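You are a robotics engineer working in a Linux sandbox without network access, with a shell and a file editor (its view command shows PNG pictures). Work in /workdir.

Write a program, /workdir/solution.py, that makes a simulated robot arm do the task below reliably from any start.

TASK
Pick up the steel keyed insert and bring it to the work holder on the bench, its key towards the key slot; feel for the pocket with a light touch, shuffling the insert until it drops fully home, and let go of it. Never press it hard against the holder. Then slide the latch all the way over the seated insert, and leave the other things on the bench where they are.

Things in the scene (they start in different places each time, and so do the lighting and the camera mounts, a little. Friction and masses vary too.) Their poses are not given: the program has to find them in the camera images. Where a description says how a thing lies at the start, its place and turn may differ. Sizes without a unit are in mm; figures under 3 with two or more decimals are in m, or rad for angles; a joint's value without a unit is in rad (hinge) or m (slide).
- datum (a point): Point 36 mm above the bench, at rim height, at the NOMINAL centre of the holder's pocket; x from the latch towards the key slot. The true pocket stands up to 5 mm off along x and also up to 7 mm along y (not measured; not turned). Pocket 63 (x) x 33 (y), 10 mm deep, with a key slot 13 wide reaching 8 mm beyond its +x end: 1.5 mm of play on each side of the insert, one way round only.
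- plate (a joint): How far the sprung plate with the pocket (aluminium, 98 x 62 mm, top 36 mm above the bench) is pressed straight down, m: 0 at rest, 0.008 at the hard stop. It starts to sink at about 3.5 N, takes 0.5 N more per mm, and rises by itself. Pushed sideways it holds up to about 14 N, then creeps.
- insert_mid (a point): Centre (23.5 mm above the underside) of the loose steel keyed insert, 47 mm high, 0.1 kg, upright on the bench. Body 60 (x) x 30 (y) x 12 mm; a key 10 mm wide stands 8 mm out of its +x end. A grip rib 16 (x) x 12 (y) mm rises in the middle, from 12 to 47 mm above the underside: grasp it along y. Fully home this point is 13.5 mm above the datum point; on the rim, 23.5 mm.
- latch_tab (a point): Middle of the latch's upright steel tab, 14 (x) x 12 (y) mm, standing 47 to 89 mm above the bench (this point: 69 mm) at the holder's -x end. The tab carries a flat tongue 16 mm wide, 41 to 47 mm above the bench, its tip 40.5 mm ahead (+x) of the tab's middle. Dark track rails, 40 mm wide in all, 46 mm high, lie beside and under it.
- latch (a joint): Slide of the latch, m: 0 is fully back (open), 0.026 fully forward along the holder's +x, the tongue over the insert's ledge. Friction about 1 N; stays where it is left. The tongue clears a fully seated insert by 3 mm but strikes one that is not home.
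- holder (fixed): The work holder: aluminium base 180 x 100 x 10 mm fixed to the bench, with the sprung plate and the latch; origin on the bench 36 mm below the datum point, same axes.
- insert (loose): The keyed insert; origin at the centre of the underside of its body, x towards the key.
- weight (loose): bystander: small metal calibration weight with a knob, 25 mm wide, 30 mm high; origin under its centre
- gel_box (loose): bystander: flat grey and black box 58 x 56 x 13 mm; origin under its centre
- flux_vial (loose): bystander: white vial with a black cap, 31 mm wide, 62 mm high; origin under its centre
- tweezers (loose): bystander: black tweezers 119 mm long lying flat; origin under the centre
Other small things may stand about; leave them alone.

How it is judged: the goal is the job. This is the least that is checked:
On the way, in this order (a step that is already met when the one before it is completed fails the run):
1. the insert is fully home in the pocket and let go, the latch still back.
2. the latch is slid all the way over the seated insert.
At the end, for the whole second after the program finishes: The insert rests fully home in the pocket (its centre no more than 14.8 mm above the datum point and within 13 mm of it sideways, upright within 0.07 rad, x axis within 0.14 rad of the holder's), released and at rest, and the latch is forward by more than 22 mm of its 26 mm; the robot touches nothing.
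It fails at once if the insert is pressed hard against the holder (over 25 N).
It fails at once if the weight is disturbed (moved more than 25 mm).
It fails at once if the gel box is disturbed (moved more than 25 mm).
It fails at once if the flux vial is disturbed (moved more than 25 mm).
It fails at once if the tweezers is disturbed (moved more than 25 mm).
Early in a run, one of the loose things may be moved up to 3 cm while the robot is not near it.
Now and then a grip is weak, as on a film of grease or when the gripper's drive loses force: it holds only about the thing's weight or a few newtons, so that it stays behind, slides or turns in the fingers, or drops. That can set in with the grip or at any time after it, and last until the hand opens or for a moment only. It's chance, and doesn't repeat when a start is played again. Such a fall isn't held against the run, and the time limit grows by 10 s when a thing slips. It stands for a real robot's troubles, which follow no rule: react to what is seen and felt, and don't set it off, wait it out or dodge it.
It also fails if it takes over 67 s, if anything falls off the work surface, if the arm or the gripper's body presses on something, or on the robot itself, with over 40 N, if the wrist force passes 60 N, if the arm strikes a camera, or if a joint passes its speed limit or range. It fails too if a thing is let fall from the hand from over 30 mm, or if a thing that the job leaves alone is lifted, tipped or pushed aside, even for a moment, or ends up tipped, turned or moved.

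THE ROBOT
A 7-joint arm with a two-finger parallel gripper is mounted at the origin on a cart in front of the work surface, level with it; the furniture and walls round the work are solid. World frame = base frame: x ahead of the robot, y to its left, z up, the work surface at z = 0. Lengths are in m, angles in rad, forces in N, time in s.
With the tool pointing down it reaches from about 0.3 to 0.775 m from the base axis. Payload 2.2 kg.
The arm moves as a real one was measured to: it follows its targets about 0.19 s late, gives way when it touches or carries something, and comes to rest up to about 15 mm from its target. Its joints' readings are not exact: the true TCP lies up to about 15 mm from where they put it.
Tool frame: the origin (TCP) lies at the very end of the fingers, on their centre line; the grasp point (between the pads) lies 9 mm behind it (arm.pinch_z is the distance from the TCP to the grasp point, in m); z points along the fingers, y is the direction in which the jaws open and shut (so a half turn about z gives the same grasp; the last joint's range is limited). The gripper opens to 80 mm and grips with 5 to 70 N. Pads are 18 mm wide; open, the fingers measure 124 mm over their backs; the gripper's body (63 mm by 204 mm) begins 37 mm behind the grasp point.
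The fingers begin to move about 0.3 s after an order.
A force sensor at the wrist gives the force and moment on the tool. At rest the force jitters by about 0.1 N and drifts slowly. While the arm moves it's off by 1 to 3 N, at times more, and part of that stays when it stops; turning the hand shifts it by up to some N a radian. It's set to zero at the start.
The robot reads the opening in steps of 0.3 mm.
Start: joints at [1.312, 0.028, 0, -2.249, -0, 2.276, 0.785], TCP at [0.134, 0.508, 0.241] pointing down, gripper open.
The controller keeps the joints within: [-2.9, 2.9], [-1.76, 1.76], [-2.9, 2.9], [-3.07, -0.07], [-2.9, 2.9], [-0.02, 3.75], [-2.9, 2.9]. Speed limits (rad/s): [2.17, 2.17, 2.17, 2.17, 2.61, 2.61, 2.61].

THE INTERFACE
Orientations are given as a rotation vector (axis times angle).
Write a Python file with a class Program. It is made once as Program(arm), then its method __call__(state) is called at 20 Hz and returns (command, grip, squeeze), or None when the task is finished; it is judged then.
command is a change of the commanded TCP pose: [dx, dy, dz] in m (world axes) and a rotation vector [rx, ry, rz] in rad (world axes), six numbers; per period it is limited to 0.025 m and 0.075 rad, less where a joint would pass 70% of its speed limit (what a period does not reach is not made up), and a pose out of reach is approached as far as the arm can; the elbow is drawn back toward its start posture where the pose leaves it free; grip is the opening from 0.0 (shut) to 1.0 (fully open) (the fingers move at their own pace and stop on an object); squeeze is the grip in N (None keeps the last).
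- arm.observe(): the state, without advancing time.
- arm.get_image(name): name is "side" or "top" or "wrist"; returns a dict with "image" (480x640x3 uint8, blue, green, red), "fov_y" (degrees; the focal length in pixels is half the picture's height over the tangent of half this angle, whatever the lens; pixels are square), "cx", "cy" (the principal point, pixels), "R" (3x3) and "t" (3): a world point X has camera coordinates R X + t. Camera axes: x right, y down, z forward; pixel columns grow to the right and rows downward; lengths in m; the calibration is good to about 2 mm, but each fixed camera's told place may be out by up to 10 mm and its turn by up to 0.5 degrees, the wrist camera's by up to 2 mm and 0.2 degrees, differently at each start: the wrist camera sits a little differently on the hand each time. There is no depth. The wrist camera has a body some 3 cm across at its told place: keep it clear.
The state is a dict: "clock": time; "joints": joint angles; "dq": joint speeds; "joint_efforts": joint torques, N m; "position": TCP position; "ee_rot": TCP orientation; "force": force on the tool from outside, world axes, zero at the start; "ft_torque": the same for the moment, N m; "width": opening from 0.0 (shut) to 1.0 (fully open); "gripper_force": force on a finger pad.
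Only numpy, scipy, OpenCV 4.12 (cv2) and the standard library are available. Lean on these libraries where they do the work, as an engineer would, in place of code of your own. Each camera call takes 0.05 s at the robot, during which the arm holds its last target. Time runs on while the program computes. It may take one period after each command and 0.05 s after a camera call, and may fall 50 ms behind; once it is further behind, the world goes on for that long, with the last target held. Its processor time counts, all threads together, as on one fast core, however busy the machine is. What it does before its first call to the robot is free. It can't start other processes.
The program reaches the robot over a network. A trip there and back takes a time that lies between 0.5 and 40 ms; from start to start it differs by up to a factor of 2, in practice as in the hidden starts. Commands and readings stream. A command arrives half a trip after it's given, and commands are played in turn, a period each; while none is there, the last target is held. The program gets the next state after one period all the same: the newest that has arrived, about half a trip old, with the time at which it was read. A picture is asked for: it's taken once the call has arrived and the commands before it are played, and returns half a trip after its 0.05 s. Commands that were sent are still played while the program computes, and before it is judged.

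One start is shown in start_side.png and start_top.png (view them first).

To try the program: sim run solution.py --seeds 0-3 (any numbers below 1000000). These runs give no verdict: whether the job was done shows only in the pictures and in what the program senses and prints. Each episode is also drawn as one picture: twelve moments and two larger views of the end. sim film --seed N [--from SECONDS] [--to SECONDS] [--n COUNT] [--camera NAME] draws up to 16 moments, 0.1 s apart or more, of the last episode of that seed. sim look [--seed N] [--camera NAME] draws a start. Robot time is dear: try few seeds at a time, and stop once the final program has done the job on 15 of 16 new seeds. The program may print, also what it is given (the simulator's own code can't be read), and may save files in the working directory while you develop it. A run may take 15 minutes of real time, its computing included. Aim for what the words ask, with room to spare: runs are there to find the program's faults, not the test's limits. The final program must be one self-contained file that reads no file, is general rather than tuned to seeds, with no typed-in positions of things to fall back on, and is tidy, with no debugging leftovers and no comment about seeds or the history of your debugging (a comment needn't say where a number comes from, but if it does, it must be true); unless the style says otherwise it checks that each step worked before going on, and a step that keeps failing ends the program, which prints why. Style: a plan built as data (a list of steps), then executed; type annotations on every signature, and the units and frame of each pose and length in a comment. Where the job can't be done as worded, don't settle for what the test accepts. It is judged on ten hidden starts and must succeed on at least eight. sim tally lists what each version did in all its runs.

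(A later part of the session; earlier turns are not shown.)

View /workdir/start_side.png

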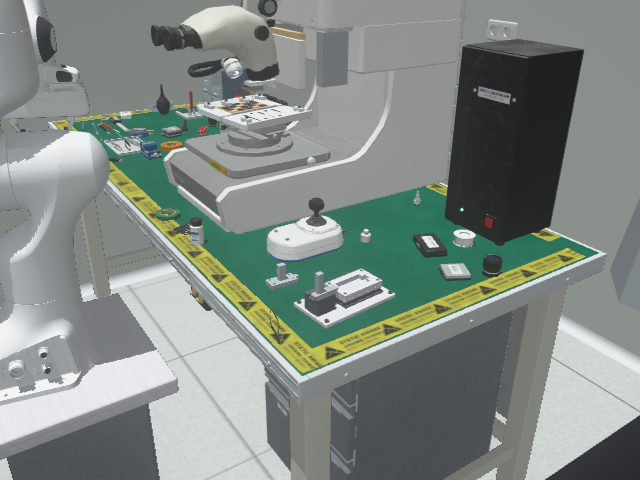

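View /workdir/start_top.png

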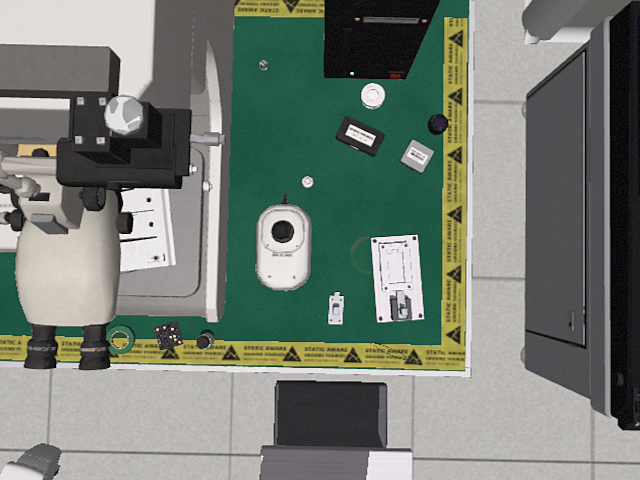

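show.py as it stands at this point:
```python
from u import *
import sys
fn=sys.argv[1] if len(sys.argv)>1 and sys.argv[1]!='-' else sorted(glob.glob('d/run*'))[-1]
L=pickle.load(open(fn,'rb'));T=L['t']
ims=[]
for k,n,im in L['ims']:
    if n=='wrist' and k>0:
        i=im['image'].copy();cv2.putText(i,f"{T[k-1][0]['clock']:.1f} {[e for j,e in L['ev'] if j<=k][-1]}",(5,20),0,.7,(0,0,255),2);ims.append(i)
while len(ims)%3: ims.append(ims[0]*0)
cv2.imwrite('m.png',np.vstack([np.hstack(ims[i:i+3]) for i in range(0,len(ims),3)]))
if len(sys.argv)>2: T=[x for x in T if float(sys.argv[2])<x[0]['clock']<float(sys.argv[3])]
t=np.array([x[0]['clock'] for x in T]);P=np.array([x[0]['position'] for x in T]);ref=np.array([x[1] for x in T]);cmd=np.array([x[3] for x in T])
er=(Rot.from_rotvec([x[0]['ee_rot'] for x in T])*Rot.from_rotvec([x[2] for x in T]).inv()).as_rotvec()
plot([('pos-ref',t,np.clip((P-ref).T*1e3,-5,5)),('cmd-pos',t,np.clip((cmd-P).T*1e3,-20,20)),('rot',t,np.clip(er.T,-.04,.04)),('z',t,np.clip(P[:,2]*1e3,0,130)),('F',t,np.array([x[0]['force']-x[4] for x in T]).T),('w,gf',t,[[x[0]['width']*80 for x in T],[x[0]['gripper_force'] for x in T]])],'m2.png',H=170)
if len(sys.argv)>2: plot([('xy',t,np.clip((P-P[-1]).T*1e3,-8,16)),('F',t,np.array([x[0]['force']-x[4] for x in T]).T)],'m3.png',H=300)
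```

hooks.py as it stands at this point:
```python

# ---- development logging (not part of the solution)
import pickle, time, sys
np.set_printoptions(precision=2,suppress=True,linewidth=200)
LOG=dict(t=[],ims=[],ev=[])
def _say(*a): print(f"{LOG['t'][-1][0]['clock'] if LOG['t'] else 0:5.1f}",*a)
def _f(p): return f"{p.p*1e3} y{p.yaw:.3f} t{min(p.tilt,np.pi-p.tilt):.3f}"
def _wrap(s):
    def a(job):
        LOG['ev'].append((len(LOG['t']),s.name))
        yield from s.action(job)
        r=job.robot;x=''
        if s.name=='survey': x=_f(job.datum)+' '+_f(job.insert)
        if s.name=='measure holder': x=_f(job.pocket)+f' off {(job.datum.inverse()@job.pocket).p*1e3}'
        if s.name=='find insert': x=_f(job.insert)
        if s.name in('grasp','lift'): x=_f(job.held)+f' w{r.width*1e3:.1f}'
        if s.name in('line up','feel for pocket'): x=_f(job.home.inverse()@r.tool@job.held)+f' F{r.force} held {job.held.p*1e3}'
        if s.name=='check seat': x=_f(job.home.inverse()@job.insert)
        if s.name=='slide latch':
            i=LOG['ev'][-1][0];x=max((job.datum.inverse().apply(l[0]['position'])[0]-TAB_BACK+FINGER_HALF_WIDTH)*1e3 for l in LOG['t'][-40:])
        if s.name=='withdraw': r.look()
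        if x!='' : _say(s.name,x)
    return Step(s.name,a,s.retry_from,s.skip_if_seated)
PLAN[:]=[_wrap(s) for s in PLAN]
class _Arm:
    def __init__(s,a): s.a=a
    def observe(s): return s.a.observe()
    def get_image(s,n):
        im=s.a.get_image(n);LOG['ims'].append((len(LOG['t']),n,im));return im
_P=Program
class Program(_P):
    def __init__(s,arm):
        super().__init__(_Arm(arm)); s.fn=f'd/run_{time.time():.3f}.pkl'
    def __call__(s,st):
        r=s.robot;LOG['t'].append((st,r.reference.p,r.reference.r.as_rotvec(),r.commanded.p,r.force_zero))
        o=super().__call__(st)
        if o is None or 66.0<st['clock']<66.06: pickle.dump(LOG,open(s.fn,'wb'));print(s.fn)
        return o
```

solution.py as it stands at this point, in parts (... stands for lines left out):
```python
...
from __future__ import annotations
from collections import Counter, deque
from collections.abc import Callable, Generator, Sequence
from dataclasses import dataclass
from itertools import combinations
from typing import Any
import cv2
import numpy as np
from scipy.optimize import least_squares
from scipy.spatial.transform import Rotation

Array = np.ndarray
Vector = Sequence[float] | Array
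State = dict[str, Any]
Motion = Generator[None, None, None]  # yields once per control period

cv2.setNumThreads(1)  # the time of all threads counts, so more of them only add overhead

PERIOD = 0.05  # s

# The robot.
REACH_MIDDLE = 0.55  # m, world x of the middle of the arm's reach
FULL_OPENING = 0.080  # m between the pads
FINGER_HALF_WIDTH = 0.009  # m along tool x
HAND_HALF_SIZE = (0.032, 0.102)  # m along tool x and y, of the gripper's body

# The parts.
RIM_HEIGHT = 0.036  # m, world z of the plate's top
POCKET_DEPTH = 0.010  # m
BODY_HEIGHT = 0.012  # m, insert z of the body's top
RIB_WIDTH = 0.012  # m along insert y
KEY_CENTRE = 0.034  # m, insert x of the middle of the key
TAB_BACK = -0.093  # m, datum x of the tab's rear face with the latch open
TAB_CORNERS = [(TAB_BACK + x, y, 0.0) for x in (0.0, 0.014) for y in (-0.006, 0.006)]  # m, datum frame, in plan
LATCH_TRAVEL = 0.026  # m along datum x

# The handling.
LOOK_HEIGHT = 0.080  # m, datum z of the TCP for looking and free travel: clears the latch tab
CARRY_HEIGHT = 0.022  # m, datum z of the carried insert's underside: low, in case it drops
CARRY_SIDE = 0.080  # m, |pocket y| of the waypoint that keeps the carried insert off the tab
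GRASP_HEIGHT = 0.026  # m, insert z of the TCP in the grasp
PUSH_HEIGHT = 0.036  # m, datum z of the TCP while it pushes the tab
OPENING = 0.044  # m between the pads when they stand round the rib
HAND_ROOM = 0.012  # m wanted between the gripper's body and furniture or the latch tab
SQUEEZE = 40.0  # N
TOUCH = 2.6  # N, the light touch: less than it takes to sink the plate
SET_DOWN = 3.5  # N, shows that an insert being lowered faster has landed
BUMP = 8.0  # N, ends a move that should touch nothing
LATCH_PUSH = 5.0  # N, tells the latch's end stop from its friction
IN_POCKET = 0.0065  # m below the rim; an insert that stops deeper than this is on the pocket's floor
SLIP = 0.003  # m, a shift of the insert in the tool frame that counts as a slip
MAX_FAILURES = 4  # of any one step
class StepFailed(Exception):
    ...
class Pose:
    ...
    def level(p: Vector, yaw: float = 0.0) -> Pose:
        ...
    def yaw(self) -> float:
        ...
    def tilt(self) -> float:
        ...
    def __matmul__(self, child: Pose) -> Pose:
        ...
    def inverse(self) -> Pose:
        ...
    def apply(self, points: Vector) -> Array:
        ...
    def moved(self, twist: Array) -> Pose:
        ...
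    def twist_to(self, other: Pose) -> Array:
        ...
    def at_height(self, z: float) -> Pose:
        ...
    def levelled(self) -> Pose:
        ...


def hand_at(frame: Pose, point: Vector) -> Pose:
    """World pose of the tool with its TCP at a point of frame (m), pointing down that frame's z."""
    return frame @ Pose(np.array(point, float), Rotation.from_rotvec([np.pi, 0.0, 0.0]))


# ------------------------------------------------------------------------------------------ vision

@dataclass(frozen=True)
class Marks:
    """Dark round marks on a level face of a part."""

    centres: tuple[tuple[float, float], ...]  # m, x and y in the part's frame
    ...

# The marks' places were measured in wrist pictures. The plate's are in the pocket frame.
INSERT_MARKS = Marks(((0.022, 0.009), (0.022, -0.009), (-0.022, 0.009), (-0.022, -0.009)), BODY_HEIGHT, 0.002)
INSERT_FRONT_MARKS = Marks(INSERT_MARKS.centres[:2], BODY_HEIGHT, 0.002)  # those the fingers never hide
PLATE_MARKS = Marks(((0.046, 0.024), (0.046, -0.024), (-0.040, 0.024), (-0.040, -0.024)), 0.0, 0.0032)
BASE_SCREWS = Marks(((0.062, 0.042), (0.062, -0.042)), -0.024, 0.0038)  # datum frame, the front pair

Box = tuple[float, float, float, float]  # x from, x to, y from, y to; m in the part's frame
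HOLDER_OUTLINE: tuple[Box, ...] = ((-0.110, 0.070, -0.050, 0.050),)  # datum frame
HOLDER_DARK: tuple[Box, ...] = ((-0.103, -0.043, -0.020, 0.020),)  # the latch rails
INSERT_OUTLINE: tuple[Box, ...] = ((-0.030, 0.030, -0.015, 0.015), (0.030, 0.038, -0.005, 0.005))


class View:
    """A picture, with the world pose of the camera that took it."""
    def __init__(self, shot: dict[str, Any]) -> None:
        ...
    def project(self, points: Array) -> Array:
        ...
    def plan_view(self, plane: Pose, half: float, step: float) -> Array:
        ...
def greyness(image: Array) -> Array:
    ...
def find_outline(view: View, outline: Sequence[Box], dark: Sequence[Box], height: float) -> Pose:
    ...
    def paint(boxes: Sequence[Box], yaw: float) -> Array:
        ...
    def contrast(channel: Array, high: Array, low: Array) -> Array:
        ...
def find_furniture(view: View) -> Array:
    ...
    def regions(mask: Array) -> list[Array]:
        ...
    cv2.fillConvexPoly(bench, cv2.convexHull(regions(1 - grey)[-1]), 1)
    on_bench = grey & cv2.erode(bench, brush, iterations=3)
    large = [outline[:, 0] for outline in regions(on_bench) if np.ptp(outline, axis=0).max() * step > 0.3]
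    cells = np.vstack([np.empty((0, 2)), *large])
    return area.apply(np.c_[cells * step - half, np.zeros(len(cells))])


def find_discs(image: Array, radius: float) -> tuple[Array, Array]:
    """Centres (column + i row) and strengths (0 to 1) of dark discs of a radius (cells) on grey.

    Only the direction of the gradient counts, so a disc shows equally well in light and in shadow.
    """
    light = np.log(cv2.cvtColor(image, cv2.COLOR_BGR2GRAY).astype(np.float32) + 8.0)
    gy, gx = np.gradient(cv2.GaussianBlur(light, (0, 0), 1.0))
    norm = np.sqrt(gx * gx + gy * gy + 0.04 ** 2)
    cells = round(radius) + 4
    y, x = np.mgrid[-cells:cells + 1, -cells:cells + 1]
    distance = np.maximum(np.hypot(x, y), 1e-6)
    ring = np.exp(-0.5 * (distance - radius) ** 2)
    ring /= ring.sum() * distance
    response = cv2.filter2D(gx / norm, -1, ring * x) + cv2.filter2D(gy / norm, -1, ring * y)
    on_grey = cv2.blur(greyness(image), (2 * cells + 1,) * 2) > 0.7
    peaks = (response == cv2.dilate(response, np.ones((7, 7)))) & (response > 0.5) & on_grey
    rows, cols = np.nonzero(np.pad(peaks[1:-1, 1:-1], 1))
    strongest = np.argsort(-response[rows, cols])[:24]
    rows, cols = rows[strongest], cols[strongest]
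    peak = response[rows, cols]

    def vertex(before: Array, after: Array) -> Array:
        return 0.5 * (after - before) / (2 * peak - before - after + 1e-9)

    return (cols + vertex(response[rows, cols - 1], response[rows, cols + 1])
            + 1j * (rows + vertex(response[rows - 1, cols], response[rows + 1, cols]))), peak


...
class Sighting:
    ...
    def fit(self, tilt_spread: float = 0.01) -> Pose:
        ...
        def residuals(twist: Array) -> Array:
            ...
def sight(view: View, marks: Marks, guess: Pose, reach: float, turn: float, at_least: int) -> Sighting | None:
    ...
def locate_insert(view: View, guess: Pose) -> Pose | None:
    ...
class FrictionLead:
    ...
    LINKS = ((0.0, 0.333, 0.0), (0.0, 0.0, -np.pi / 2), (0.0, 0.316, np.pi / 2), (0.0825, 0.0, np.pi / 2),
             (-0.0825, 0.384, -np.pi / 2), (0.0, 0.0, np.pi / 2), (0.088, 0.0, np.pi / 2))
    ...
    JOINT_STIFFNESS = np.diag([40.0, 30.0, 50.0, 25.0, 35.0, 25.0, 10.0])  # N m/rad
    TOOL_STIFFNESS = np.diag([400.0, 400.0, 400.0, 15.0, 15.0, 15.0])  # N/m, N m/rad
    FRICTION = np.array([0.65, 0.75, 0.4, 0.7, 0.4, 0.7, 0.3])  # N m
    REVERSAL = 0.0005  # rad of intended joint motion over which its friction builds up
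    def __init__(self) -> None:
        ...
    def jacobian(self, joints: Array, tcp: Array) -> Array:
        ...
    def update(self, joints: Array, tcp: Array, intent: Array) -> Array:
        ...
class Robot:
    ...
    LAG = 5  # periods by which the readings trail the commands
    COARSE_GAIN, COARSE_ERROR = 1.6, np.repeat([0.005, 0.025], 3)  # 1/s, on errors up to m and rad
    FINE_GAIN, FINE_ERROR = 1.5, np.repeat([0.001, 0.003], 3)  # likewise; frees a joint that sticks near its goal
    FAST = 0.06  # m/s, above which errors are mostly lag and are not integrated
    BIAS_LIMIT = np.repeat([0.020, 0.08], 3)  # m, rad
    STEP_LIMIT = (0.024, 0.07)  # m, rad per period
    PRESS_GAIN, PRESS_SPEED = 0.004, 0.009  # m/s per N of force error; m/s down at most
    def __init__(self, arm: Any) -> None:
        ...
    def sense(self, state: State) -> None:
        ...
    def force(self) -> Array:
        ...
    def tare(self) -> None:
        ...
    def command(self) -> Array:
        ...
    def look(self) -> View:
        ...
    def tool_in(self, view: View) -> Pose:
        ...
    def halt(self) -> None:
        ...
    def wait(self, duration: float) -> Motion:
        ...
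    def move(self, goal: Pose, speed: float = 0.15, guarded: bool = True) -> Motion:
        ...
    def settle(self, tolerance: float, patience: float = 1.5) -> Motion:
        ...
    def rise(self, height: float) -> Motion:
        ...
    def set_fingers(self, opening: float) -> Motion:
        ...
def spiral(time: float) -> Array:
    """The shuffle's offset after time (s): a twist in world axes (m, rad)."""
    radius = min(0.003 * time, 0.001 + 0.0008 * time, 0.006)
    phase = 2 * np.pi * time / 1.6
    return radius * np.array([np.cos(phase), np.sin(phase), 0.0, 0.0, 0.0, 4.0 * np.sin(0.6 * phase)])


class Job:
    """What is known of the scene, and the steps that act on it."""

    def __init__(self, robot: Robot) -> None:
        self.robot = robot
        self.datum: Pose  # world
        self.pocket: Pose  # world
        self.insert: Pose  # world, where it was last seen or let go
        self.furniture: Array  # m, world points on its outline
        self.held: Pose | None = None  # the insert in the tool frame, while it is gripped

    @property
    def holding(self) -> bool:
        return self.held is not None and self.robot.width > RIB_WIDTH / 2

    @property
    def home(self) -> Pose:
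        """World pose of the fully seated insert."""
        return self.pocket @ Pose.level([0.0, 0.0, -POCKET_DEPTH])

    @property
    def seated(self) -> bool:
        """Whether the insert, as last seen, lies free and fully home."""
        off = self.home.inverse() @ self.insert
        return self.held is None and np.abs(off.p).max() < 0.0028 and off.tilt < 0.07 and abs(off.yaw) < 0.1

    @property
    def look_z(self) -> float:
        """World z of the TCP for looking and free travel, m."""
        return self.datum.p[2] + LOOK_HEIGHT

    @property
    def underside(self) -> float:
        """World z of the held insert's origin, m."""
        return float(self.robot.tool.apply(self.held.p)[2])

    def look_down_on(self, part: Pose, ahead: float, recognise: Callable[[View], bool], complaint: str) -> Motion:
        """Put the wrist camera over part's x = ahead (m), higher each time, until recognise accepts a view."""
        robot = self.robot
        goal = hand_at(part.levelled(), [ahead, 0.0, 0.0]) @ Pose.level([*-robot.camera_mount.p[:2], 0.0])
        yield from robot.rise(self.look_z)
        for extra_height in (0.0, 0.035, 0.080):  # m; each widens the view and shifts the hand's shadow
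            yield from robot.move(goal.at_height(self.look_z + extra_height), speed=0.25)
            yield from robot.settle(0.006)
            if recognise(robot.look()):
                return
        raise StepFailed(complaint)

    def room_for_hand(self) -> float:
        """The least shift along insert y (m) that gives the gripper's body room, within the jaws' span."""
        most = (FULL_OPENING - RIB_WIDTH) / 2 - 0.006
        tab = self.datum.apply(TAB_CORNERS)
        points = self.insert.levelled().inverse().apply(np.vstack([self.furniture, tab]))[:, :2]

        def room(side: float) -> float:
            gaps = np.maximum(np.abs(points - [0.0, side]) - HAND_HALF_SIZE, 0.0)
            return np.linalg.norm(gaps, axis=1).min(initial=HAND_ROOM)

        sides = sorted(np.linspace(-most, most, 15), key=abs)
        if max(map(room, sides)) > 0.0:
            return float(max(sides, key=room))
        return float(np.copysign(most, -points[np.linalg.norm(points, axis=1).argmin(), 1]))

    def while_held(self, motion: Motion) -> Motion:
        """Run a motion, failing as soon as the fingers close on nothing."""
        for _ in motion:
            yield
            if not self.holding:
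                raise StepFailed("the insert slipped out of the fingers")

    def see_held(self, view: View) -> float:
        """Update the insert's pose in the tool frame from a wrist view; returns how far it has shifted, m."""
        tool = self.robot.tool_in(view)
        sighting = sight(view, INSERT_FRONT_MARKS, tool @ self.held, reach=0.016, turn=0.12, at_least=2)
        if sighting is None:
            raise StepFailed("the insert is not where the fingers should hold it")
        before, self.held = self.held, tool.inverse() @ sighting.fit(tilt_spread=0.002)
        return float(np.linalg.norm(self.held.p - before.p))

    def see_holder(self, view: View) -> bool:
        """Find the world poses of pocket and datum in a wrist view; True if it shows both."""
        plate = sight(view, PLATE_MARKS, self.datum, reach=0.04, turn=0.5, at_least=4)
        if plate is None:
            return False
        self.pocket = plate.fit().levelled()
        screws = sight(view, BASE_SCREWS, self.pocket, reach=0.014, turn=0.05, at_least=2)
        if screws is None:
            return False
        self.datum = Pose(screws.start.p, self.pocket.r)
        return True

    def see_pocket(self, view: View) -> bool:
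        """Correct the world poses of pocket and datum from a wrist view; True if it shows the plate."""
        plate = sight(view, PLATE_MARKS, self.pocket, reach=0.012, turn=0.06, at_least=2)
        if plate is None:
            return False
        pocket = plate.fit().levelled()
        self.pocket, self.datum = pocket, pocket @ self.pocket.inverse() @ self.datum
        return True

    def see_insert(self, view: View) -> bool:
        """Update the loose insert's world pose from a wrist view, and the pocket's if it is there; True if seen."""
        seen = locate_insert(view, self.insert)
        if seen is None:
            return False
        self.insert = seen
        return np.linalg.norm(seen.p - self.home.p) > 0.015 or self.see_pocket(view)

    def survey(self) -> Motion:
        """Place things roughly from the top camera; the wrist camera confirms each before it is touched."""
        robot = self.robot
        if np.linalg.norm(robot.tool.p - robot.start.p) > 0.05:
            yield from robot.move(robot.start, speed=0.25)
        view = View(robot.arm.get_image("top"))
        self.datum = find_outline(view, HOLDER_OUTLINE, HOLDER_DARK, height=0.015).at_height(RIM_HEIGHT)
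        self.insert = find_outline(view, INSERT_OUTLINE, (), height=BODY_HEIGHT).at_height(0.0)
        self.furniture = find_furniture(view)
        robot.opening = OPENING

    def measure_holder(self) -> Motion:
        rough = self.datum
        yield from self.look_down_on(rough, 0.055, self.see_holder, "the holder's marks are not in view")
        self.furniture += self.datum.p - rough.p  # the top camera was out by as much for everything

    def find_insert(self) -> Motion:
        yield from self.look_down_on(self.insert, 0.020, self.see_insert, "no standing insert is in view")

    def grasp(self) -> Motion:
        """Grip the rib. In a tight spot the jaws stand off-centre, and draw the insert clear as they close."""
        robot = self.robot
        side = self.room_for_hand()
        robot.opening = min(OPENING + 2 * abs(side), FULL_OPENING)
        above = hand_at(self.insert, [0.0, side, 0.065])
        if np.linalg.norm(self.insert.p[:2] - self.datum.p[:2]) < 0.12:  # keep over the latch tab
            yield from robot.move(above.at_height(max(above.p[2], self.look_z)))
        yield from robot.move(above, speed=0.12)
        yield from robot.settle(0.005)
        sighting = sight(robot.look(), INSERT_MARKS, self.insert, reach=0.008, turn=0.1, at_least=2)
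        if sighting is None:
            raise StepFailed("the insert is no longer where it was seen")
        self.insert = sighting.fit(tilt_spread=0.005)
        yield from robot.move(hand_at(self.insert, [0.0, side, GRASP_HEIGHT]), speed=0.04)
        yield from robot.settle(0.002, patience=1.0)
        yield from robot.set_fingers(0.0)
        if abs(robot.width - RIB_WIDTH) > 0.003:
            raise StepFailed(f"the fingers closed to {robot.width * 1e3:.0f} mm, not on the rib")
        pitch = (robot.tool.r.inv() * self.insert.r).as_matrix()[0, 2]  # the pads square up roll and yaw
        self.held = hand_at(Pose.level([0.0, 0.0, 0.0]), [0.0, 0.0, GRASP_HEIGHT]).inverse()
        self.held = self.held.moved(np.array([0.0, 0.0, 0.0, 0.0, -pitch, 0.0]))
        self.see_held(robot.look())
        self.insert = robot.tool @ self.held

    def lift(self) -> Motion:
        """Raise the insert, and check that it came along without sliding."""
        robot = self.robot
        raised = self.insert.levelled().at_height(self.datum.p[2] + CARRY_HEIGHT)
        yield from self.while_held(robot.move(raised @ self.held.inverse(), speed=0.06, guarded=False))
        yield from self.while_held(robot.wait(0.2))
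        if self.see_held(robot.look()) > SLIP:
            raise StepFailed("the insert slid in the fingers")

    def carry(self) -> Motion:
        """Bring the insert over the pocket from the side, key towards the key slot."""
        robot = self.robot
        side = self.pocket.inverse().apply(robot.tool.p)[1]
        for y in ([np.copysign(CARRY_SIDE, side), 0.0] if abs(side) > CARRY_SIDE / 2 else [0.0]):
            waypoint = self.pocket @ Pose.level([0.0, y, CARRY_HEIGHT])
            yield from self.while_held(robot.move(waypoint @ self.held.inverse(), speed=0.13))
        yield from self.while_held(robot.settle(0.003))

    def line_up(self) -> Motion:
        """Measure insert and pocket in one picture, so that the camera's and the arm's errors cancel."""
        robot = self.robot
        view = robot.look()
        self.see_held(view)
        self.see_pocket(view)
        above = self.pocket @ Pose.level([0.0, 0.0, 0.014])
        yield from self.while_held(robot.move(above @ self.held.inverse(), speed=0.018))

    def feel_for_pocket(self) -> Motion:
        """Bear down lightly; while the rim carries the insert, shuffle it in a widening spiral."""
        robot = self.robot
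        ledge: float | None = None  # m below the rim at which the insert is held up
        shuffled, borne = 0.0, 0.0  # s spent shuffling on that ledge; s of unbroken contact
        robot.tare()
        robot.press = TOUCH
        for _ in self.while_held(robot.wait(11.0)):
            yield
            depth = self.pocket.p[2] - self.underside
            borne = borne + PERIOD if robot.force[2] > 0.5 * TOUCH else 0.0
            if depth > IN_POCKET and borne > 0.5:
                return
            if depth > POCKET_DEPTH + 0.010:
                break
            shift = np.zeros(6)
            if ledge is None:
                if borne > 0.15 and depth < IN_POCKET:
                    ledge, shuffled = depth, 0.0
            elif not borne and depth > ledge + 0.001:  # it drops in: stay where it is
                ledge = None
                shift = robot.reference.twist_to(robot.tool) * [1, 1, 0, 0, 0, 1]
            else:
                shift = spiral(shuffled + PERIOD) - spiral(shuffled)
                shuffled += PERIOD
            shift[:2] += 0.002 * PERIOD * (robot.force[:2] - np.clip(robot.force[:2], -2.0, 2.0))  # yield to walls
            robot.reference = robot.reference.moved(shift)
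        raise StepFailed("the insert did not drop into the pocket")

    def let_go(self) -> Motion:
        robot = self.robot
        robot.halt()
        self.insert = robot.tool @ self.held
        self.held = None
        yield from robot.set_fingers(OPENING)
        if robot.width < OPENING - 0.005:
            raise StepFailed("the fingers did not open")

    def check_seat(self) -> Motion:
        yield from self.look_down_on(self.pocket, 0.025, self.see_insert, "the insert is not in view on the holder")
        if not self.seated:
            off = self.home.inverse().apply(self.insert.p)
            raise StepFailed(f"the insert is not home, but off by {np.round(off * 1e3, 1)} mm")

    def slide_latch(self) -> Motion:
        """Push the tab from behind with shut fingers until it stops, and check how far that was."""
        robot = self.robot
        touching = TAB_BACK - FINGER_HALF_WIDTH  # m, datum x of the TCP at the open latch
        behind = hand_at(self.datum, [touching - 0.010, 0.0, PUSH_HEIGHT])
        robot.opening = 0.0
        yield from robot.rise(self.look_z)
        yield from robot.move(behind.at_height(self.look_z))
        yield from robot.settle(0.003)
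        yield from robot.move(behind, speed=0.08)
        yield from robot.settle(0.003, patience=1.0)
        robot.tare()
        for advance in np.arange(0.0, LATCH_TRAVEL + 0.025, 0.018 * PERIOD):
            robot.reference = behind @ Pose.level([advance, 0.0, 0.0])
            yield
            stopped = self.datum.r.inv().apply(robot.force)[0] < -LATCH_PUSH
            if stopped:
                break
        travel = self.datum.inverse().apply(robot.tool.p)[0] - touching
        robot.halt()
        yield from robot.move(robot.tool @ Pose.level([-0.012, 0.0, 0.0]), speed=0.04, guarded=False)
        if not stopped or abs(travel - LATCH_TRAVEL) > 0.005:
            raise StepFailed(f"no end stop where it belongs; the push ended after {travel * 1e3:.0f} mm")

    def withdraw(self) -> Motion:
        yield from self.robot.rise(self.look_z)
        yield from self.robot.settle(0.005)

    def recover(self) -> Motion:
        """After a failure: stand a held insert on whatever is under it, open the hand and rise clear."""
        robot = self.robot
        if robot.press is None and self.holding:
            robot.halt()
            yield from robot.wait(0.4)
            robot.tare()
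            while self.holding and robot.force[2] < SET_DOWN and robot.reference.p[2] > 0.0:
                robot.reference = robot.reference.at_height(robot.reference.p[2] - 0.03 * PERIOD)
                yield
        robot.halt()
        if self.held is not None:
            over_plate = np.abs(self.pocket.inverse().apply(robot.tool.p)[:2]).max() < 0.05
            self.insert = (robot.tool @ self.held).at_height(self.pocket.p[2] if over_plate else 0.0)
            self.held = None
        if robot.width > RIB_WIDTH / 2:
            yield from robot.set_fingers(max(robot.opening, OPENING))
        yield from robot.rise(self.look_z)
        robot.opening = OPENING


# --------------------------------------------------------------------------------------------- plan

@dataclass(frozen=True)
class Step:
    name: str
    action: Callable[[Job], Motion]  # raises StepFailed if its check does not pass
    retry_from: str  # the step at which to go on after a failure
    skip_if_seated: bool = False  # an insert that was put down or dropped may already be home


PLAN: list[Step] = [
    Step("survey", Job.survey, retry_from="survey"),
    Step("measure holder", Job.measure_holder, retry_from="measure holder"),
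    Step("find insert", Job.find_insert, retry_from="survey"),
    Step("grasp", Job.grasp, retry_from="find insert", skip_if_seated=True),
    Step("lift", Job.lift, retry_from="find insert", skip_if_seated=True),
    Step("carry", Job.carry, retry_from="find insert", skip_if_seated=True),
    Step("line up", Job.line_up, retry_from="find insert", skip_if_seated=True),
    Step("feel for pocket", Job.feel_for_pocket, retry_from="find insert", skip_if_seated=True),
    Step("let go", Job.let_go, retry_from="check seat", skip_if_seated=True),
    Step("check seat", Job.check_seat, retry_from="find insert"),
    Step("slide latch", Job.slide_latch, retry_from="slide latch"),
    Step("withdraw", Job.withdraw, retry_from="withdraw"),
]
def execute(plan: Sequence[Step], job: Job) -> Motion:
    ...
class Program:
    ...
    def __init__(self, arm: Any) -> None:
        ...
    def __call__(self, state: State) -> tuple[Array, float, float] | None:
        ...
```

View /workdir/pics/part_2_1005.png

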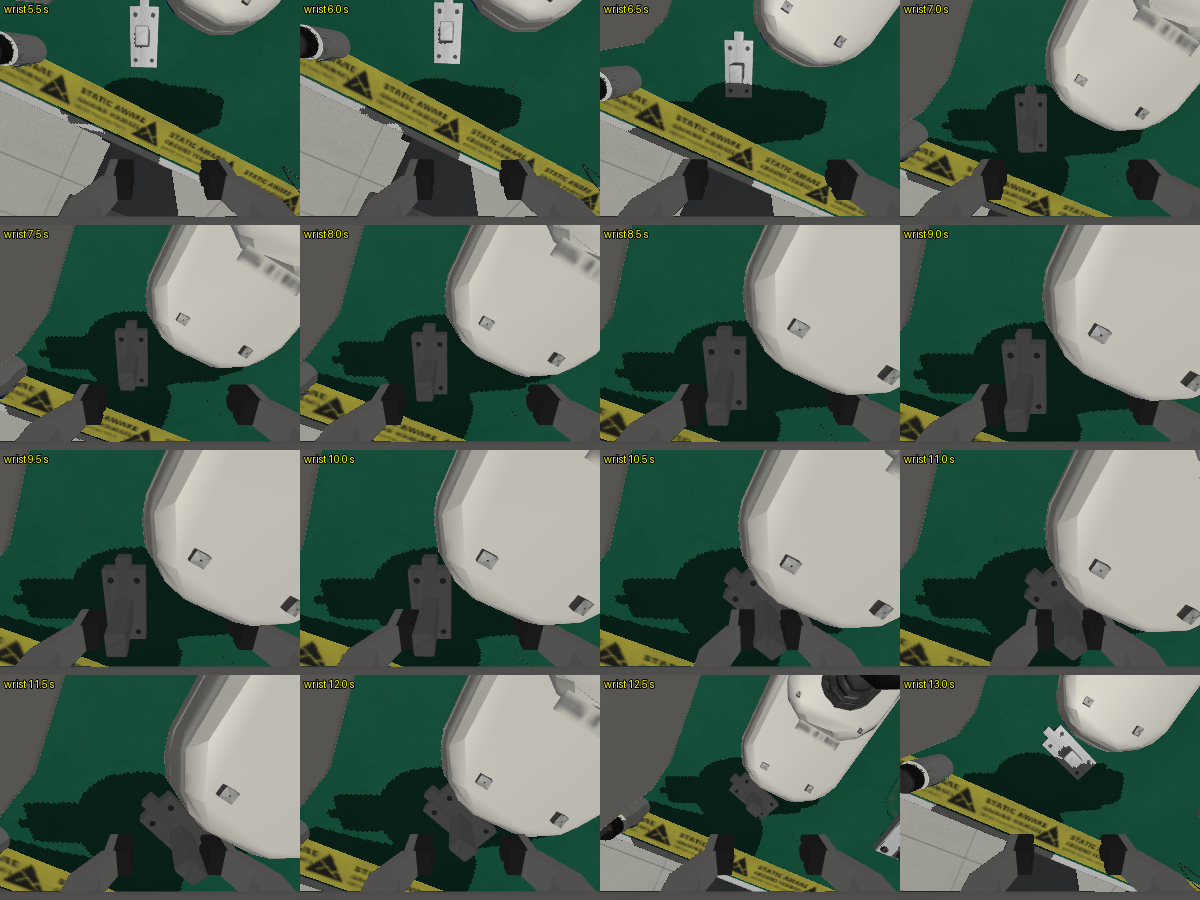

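```bash
cd /workdir; cp solution.py v3.py; python3 - <<'E'
s=open('solution.py').read()
def rep(a,b):
    global s
    assert s.count(a)>=1,a
    s=s.replace(a,b)
rep('''Motion = Gen''','''Box = tuple[float, float, float, float]  # x from, x to, y from, y to; m in a part's frame
Motion = Gen''')
rep('''Box = tuple[float, float, float, float]  # x from, x to, y from, y to; m in the part's frame
''','')
rep("HAND_HALF_SIZE = (0.032, 0.102)  # m along tool x and y, of the gripper's body","HAND_OUTLINE: tuple[Box, ...] = ((-0.032, 0.032, -0.102, 0.102), (0.032, 0.092, -0.028, 0.028))  # body, camera\nHAND_YAW_RANGE = 1.6  # rad, world yaw either way that the last joint allows over the bench")
rep("GRASP_HEIGHT = 0.026","GRASP_HEIGHT = 0.028")
rep("OPENING = 0.044","OPENING = 0.038")
rep('''# ------------------------------------------------------------------------------------------ vision''','''def clearance(outline: Sequence[Box], frame: Pose, points: Array) -> float:
    """Least distance in plan (m) from an outline, placed at a world pose, to world points (m)."""
    x, y, _ = frame.levelled().inverse().apply(points).T
    return min(np.hypot(x - np.clip(x, x0, x1), y - np.clip(y, y0, y1)).min(initial=np.inf)
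               for x0, x1, y0, y1 in outline)


# ------------------------------------------------------------------------------------------ vision''')
rep('''def find_discs''','''def find_clutter(view: View, insert: Pose) -> Array:
    """World points (m) round the insert, which stands on the bench, where something else covers the mat."""
    step, half = 0.002, 0.12  # m per cell, m
    grey = (greyness(view.plan_view(insert, half, step)) > 0.5).astype(np.uint8)
    y, x = np.array(np.nonzero(cv2.morphologyEx(grey, cv2.MORPH_OPEN, np.ones((2, 2))))) * step - half
    itself = (np.abs(x - 0.002) < 0.044) & (np.abs(y) < 0.023)
    return insert.apply(np.c_[x, y, np.zeros(len(x))][~itself])


def find_discs''')
a=s.index("    def room_for_hand");b=s.index("    def while_held")
s=s[:a]+'''    def hand_room(self, frame: Pose) -> float:
        """Room (m) that furniture and latch tab leave the hand when it grips an insert at a world pose."""
        return clearance(HAND_OUTLINE, frame, np.vstack([self.furniture, self.datum.apply(TAB_CORNERS)]))

    def grip_rib(self, turn: float) -> Motion:
        """Look once more from just above, then close on the rib, the hand turned from the insert by turn (rad)."""
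        robot = self.robot
        twisted = Pose.level([0.0, 0.0, 0.0], turn)
        above = hand_at(self.insert @ twisted, [0.0, 0.0, 0.065])
        yield from robot.move(above.at_height(max(above.p[2], self.look_z)))
        yield from robot.move(above, speed=0.1)
        yield from robot.settle(0.005)
        sighting = sight(robot.look(), INSERT_MARKS, self.insert, reach=0.008, turn=0.1, at_least=2)
        if sighting is None:
            raise StepFailed("the insert is no longer where it was seen")
        self.insert = sighting.fit(tilt_spread=0.005)
        yield from robot.move(hand_at(self.insert @ twisted, [0.0, 0.0, GRASP_HEIGHT]), speed=0.04)
        yield from robot.settle(0.002, patience=1.0)
        yield from robot.set_fingers(0.0)

'''+s[b:]
a=s.index("    def grasp(");b=s.index("        if abs(robot.width - RIB_WIDTH)")
s=s[:a]+'''    def make_room(self) -> Motion:
        """If the hand would not fit round the insert, pinch it askew and shift it to free mat nearby."""
        robot = self.robot
        on_bench = self.insert.p[2] < self.datum.p[2] - RIM_HEIGHT + 0.008
        if not on_bench or self.hand_room(self.insert) >= HAND_ROOM:
            return
        insert = self.insert.levelled()
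        clutter = find_clutter(robot.look(), insert)

        def turn_merit(turn: float) -> float:
            room = self.hand_room(insert @ Pose.level([0.0, 0.0, 0.0], turn))
            return min(room, HAND_ROOM) - 0.001 * abs(turn)

        def shift_merit(shift: Array) -> float:
            path = [Pose(insert.p + share * shift, insert.r) for share in (0.5, 1.0)]
            free = min(clearance(INSERT_OUTLINE, pose, clutter) for pose in path)
            return min(self.hand_room(path[-1]), 2 * HAND_ROOM) + 2 * min(free, 0.018) - 0.05 * np.linalg.norm(shift)

        turn = max(np.linspace(-HAND_YAW_RANGE, HAND_YAW_RANGE, 33) - insert.yaw, key=turn_merit)
        offsets = np.linspace(-0.06, 0.06, 13)  # m along world x and y
        shift = max((np.array([x, y, 0.0]) for x in offsets for y in offsets), key=shift_merit)
        yield from self.grip_rib(turn)
        start, up = robot.reference, np.array([0.0, 0.0, 0.005])
        for waypoint in (up, shift + up, shift):
            yield from robot.move(Pose(start.p + waypoint, start.r), speed=0.05)
        self.insert = Pose(self.insert.p + shift, self.insert.r)
        yield from robot.set_fingers(OPENING)
        yield from self.find_insert()
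        if self.hand_room(self.insert) < HAND_ROOM / 2:
            raise StepFailed("the hand still does not fit round the insert")

    def grasp(self) -> Motion:
        """Grip the rib along y, and measure how the insert sits in the fingers."""
        robot = self.robot
        yield from self.grip_rib(turn=0.0)
'''+s[b:]
rep('''    Step("grasp"''','''    Step("make room", Job.make_room, retry_from="find insert"),
    Step("grasp"''')
rep("robot.set_fingers(max(robot.opening, OPENING))","robot.set_fingers(OPENING)")
rep("between the gripper's body and furniture or the latch tab","between the hand and furniture or the latch tab")
rep("# body, camera\n","# tool; body, camera\n")
open('solution.py','w').write(s)
h=open('hooks.py').read().replace("if s.name=='find insert': x=_f(job.insert)","if s.name in('find insert','make room'): x=_f(job.insert)+f' room {job.hand_room(job.insert)*1e3:.0f}'")
open('hooks.py','w').write(h)
E
awk 'length>120' solution.py; cat solution.py hooks.py > dev.py; sim run dev.py --seeds 1005; python3 show.py; sim run dev.py --seeds 11;  sim run dev.py --seeds 18
```

View /workdir/m.png

```text
seed 1005: ran (41.91 s, 0.28 s of it while the program computed)
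  peaks (forces smoothed over 0.04 s; joint_speed as a share of its limit): {'wrist_N': 7.38, 'joint_speed': 0.4}
  printed:
      0.1 survey [ 571.87 -111.6    36.  ] y0.000 t0.000 [422.89 132.     0.  ] y0.524 t0.000
      3.6 measure holder [ 584.43 -103.     40.53] y0.073 t0.000 off [-0.19  7.7   0.  ]
      5.6 find insert [453.94 156.47   4.3 ] y0.486 t0.001 room 0
     18.6 make room [412.22 133.99   3.39] y0.500 t0.001 room 28
     23.1 grasp [-1.23  0.64 25.34] y0.002 t0.001 w11.6
     24.5 lift [-1.2   0.66 25.29] y0.001 t0.001 w11.6
     28.6 line up [ 0.29  1.51 27.67] y0.001 t0.006 F[0.23 0.14 0.26] held [-1.17  0.62 25.28]
     32.1 feel for pocket [ 0.68 -0.23 -0.31] y-0.000 t0.002 F[-0.77 -0.05  2.05] held [-1.17  0.62 25.28]
     34.5 check seat [ 0.71 -1.36 -0.17] y0.001 t0.002
     39.7 slide latch 23.2996616213609
    Done: the insert is home and the latch is over it
    d/run_1799220908.691.pkl
seed 1005 drawn, picture: /workdir/pics/film_33_1005.png
1 run
seed 11: ran (37.95 s, 0.2 s of it while the program computed)
  peaks (forces smoothed over 0.04 s; joint_speed as a share of its limit): {'wrist_N': 7.64, 'joint_speed': 0.39}
  printed:
      0.1 survey [ 486.93 -103.51   36.  ] y-0.175 t0.000 [405.78 124.67   0.  ] y-0.349 t0.000
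      3.4 measure holder [ 495.27 -104.21   38.43] y-0.194 t0.000 off [-6.85  6.9   0.  ]
      5.2 find insert [415.3  148.63   2.47] y-0.240 t0.001 room 0
     15.4 make room [415.07 105.26   2.63] y-0.237 t0.001 room 29
     19.5 grasp [-1.24  0.73 25.55] y0.004 t0.001 w11.6
     20.9 lift [-1.24  0.75 25.58] y0.003 t0.001 w11.6
     24.6 line up [-1.09  1.16 28.01] y0.007 t0.004 F[ 0.01 -0.19  0.22] held [-1.31  0.72 25.7 ]
     28.2 feel for pocket [ 0.78 -0.07 -0.66] y-0.000 t0.002 F[-0.45 -0.08  2.65] held [-1.31  0.72 25.7 ]
     30.5 check seat [ 1.11 -1.39 -0.18] y-0.003 t0.001
     35.7 slide latch 25.92998669337345
    Done: the insert is home and the latch is over it
    d/run_1799220988.715.pkl
seed 11 drawn, picture: /workdir/pics/film_34_11.png
1 run
seed 18: ran (39.8 s, 0.23 s of it while the program computed)
  peaks (forces smoothed over 0.04 s; joint_speed as a share of its limit): {'wrist_N': 7.49, 'joint_speed': 0.37}
  printed:
      0.1 survey [523.33 -95.42  36.  ] y-0.175 t0.000 [420.44 134.44   0.  ] y-0.175 t0.000
      3.5 measure holder [ 524.74 -110.94   41.28] y-0.172 t0.000 off [1.17 1.32 0.  ]
      5.4 find insert [424.65 154.03   4.82] y-0.188 t0.006 room 0
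     16.6 make room [423.34 101.49   3.28] y-0.184 t0.142 room 34
     21.4 grasp [ 0.42  0.31 18.72] y-0.031 t0.006 w12.1
     22.8 lift [ 0.62  0.58 18.47] y0.001 t0.006 w11.8
     26.6 line up [-0.37  1.4  28.39] y0.010 t0.004 F[-0.43 -0.28 -0.38] held [ 0.57  0.53 18.56]
     29.8 feel for pocket [0.82 0.32 3.07] y-0.000 t0.003 F[-0.25  0.25  2.6 ] held [ 0.57  0.53 18.56]
     32.2 check seat [-0.75 -1.17  0.15] y-0.004 t0.003
     37.5 slide latch 25.348356767881018
    Done: the insert is home and the latch is over it
    d/run_1799221059.601.pkl
seed 18 drawn, picture: /workdir/pics/film_35_18.png
1 run
```

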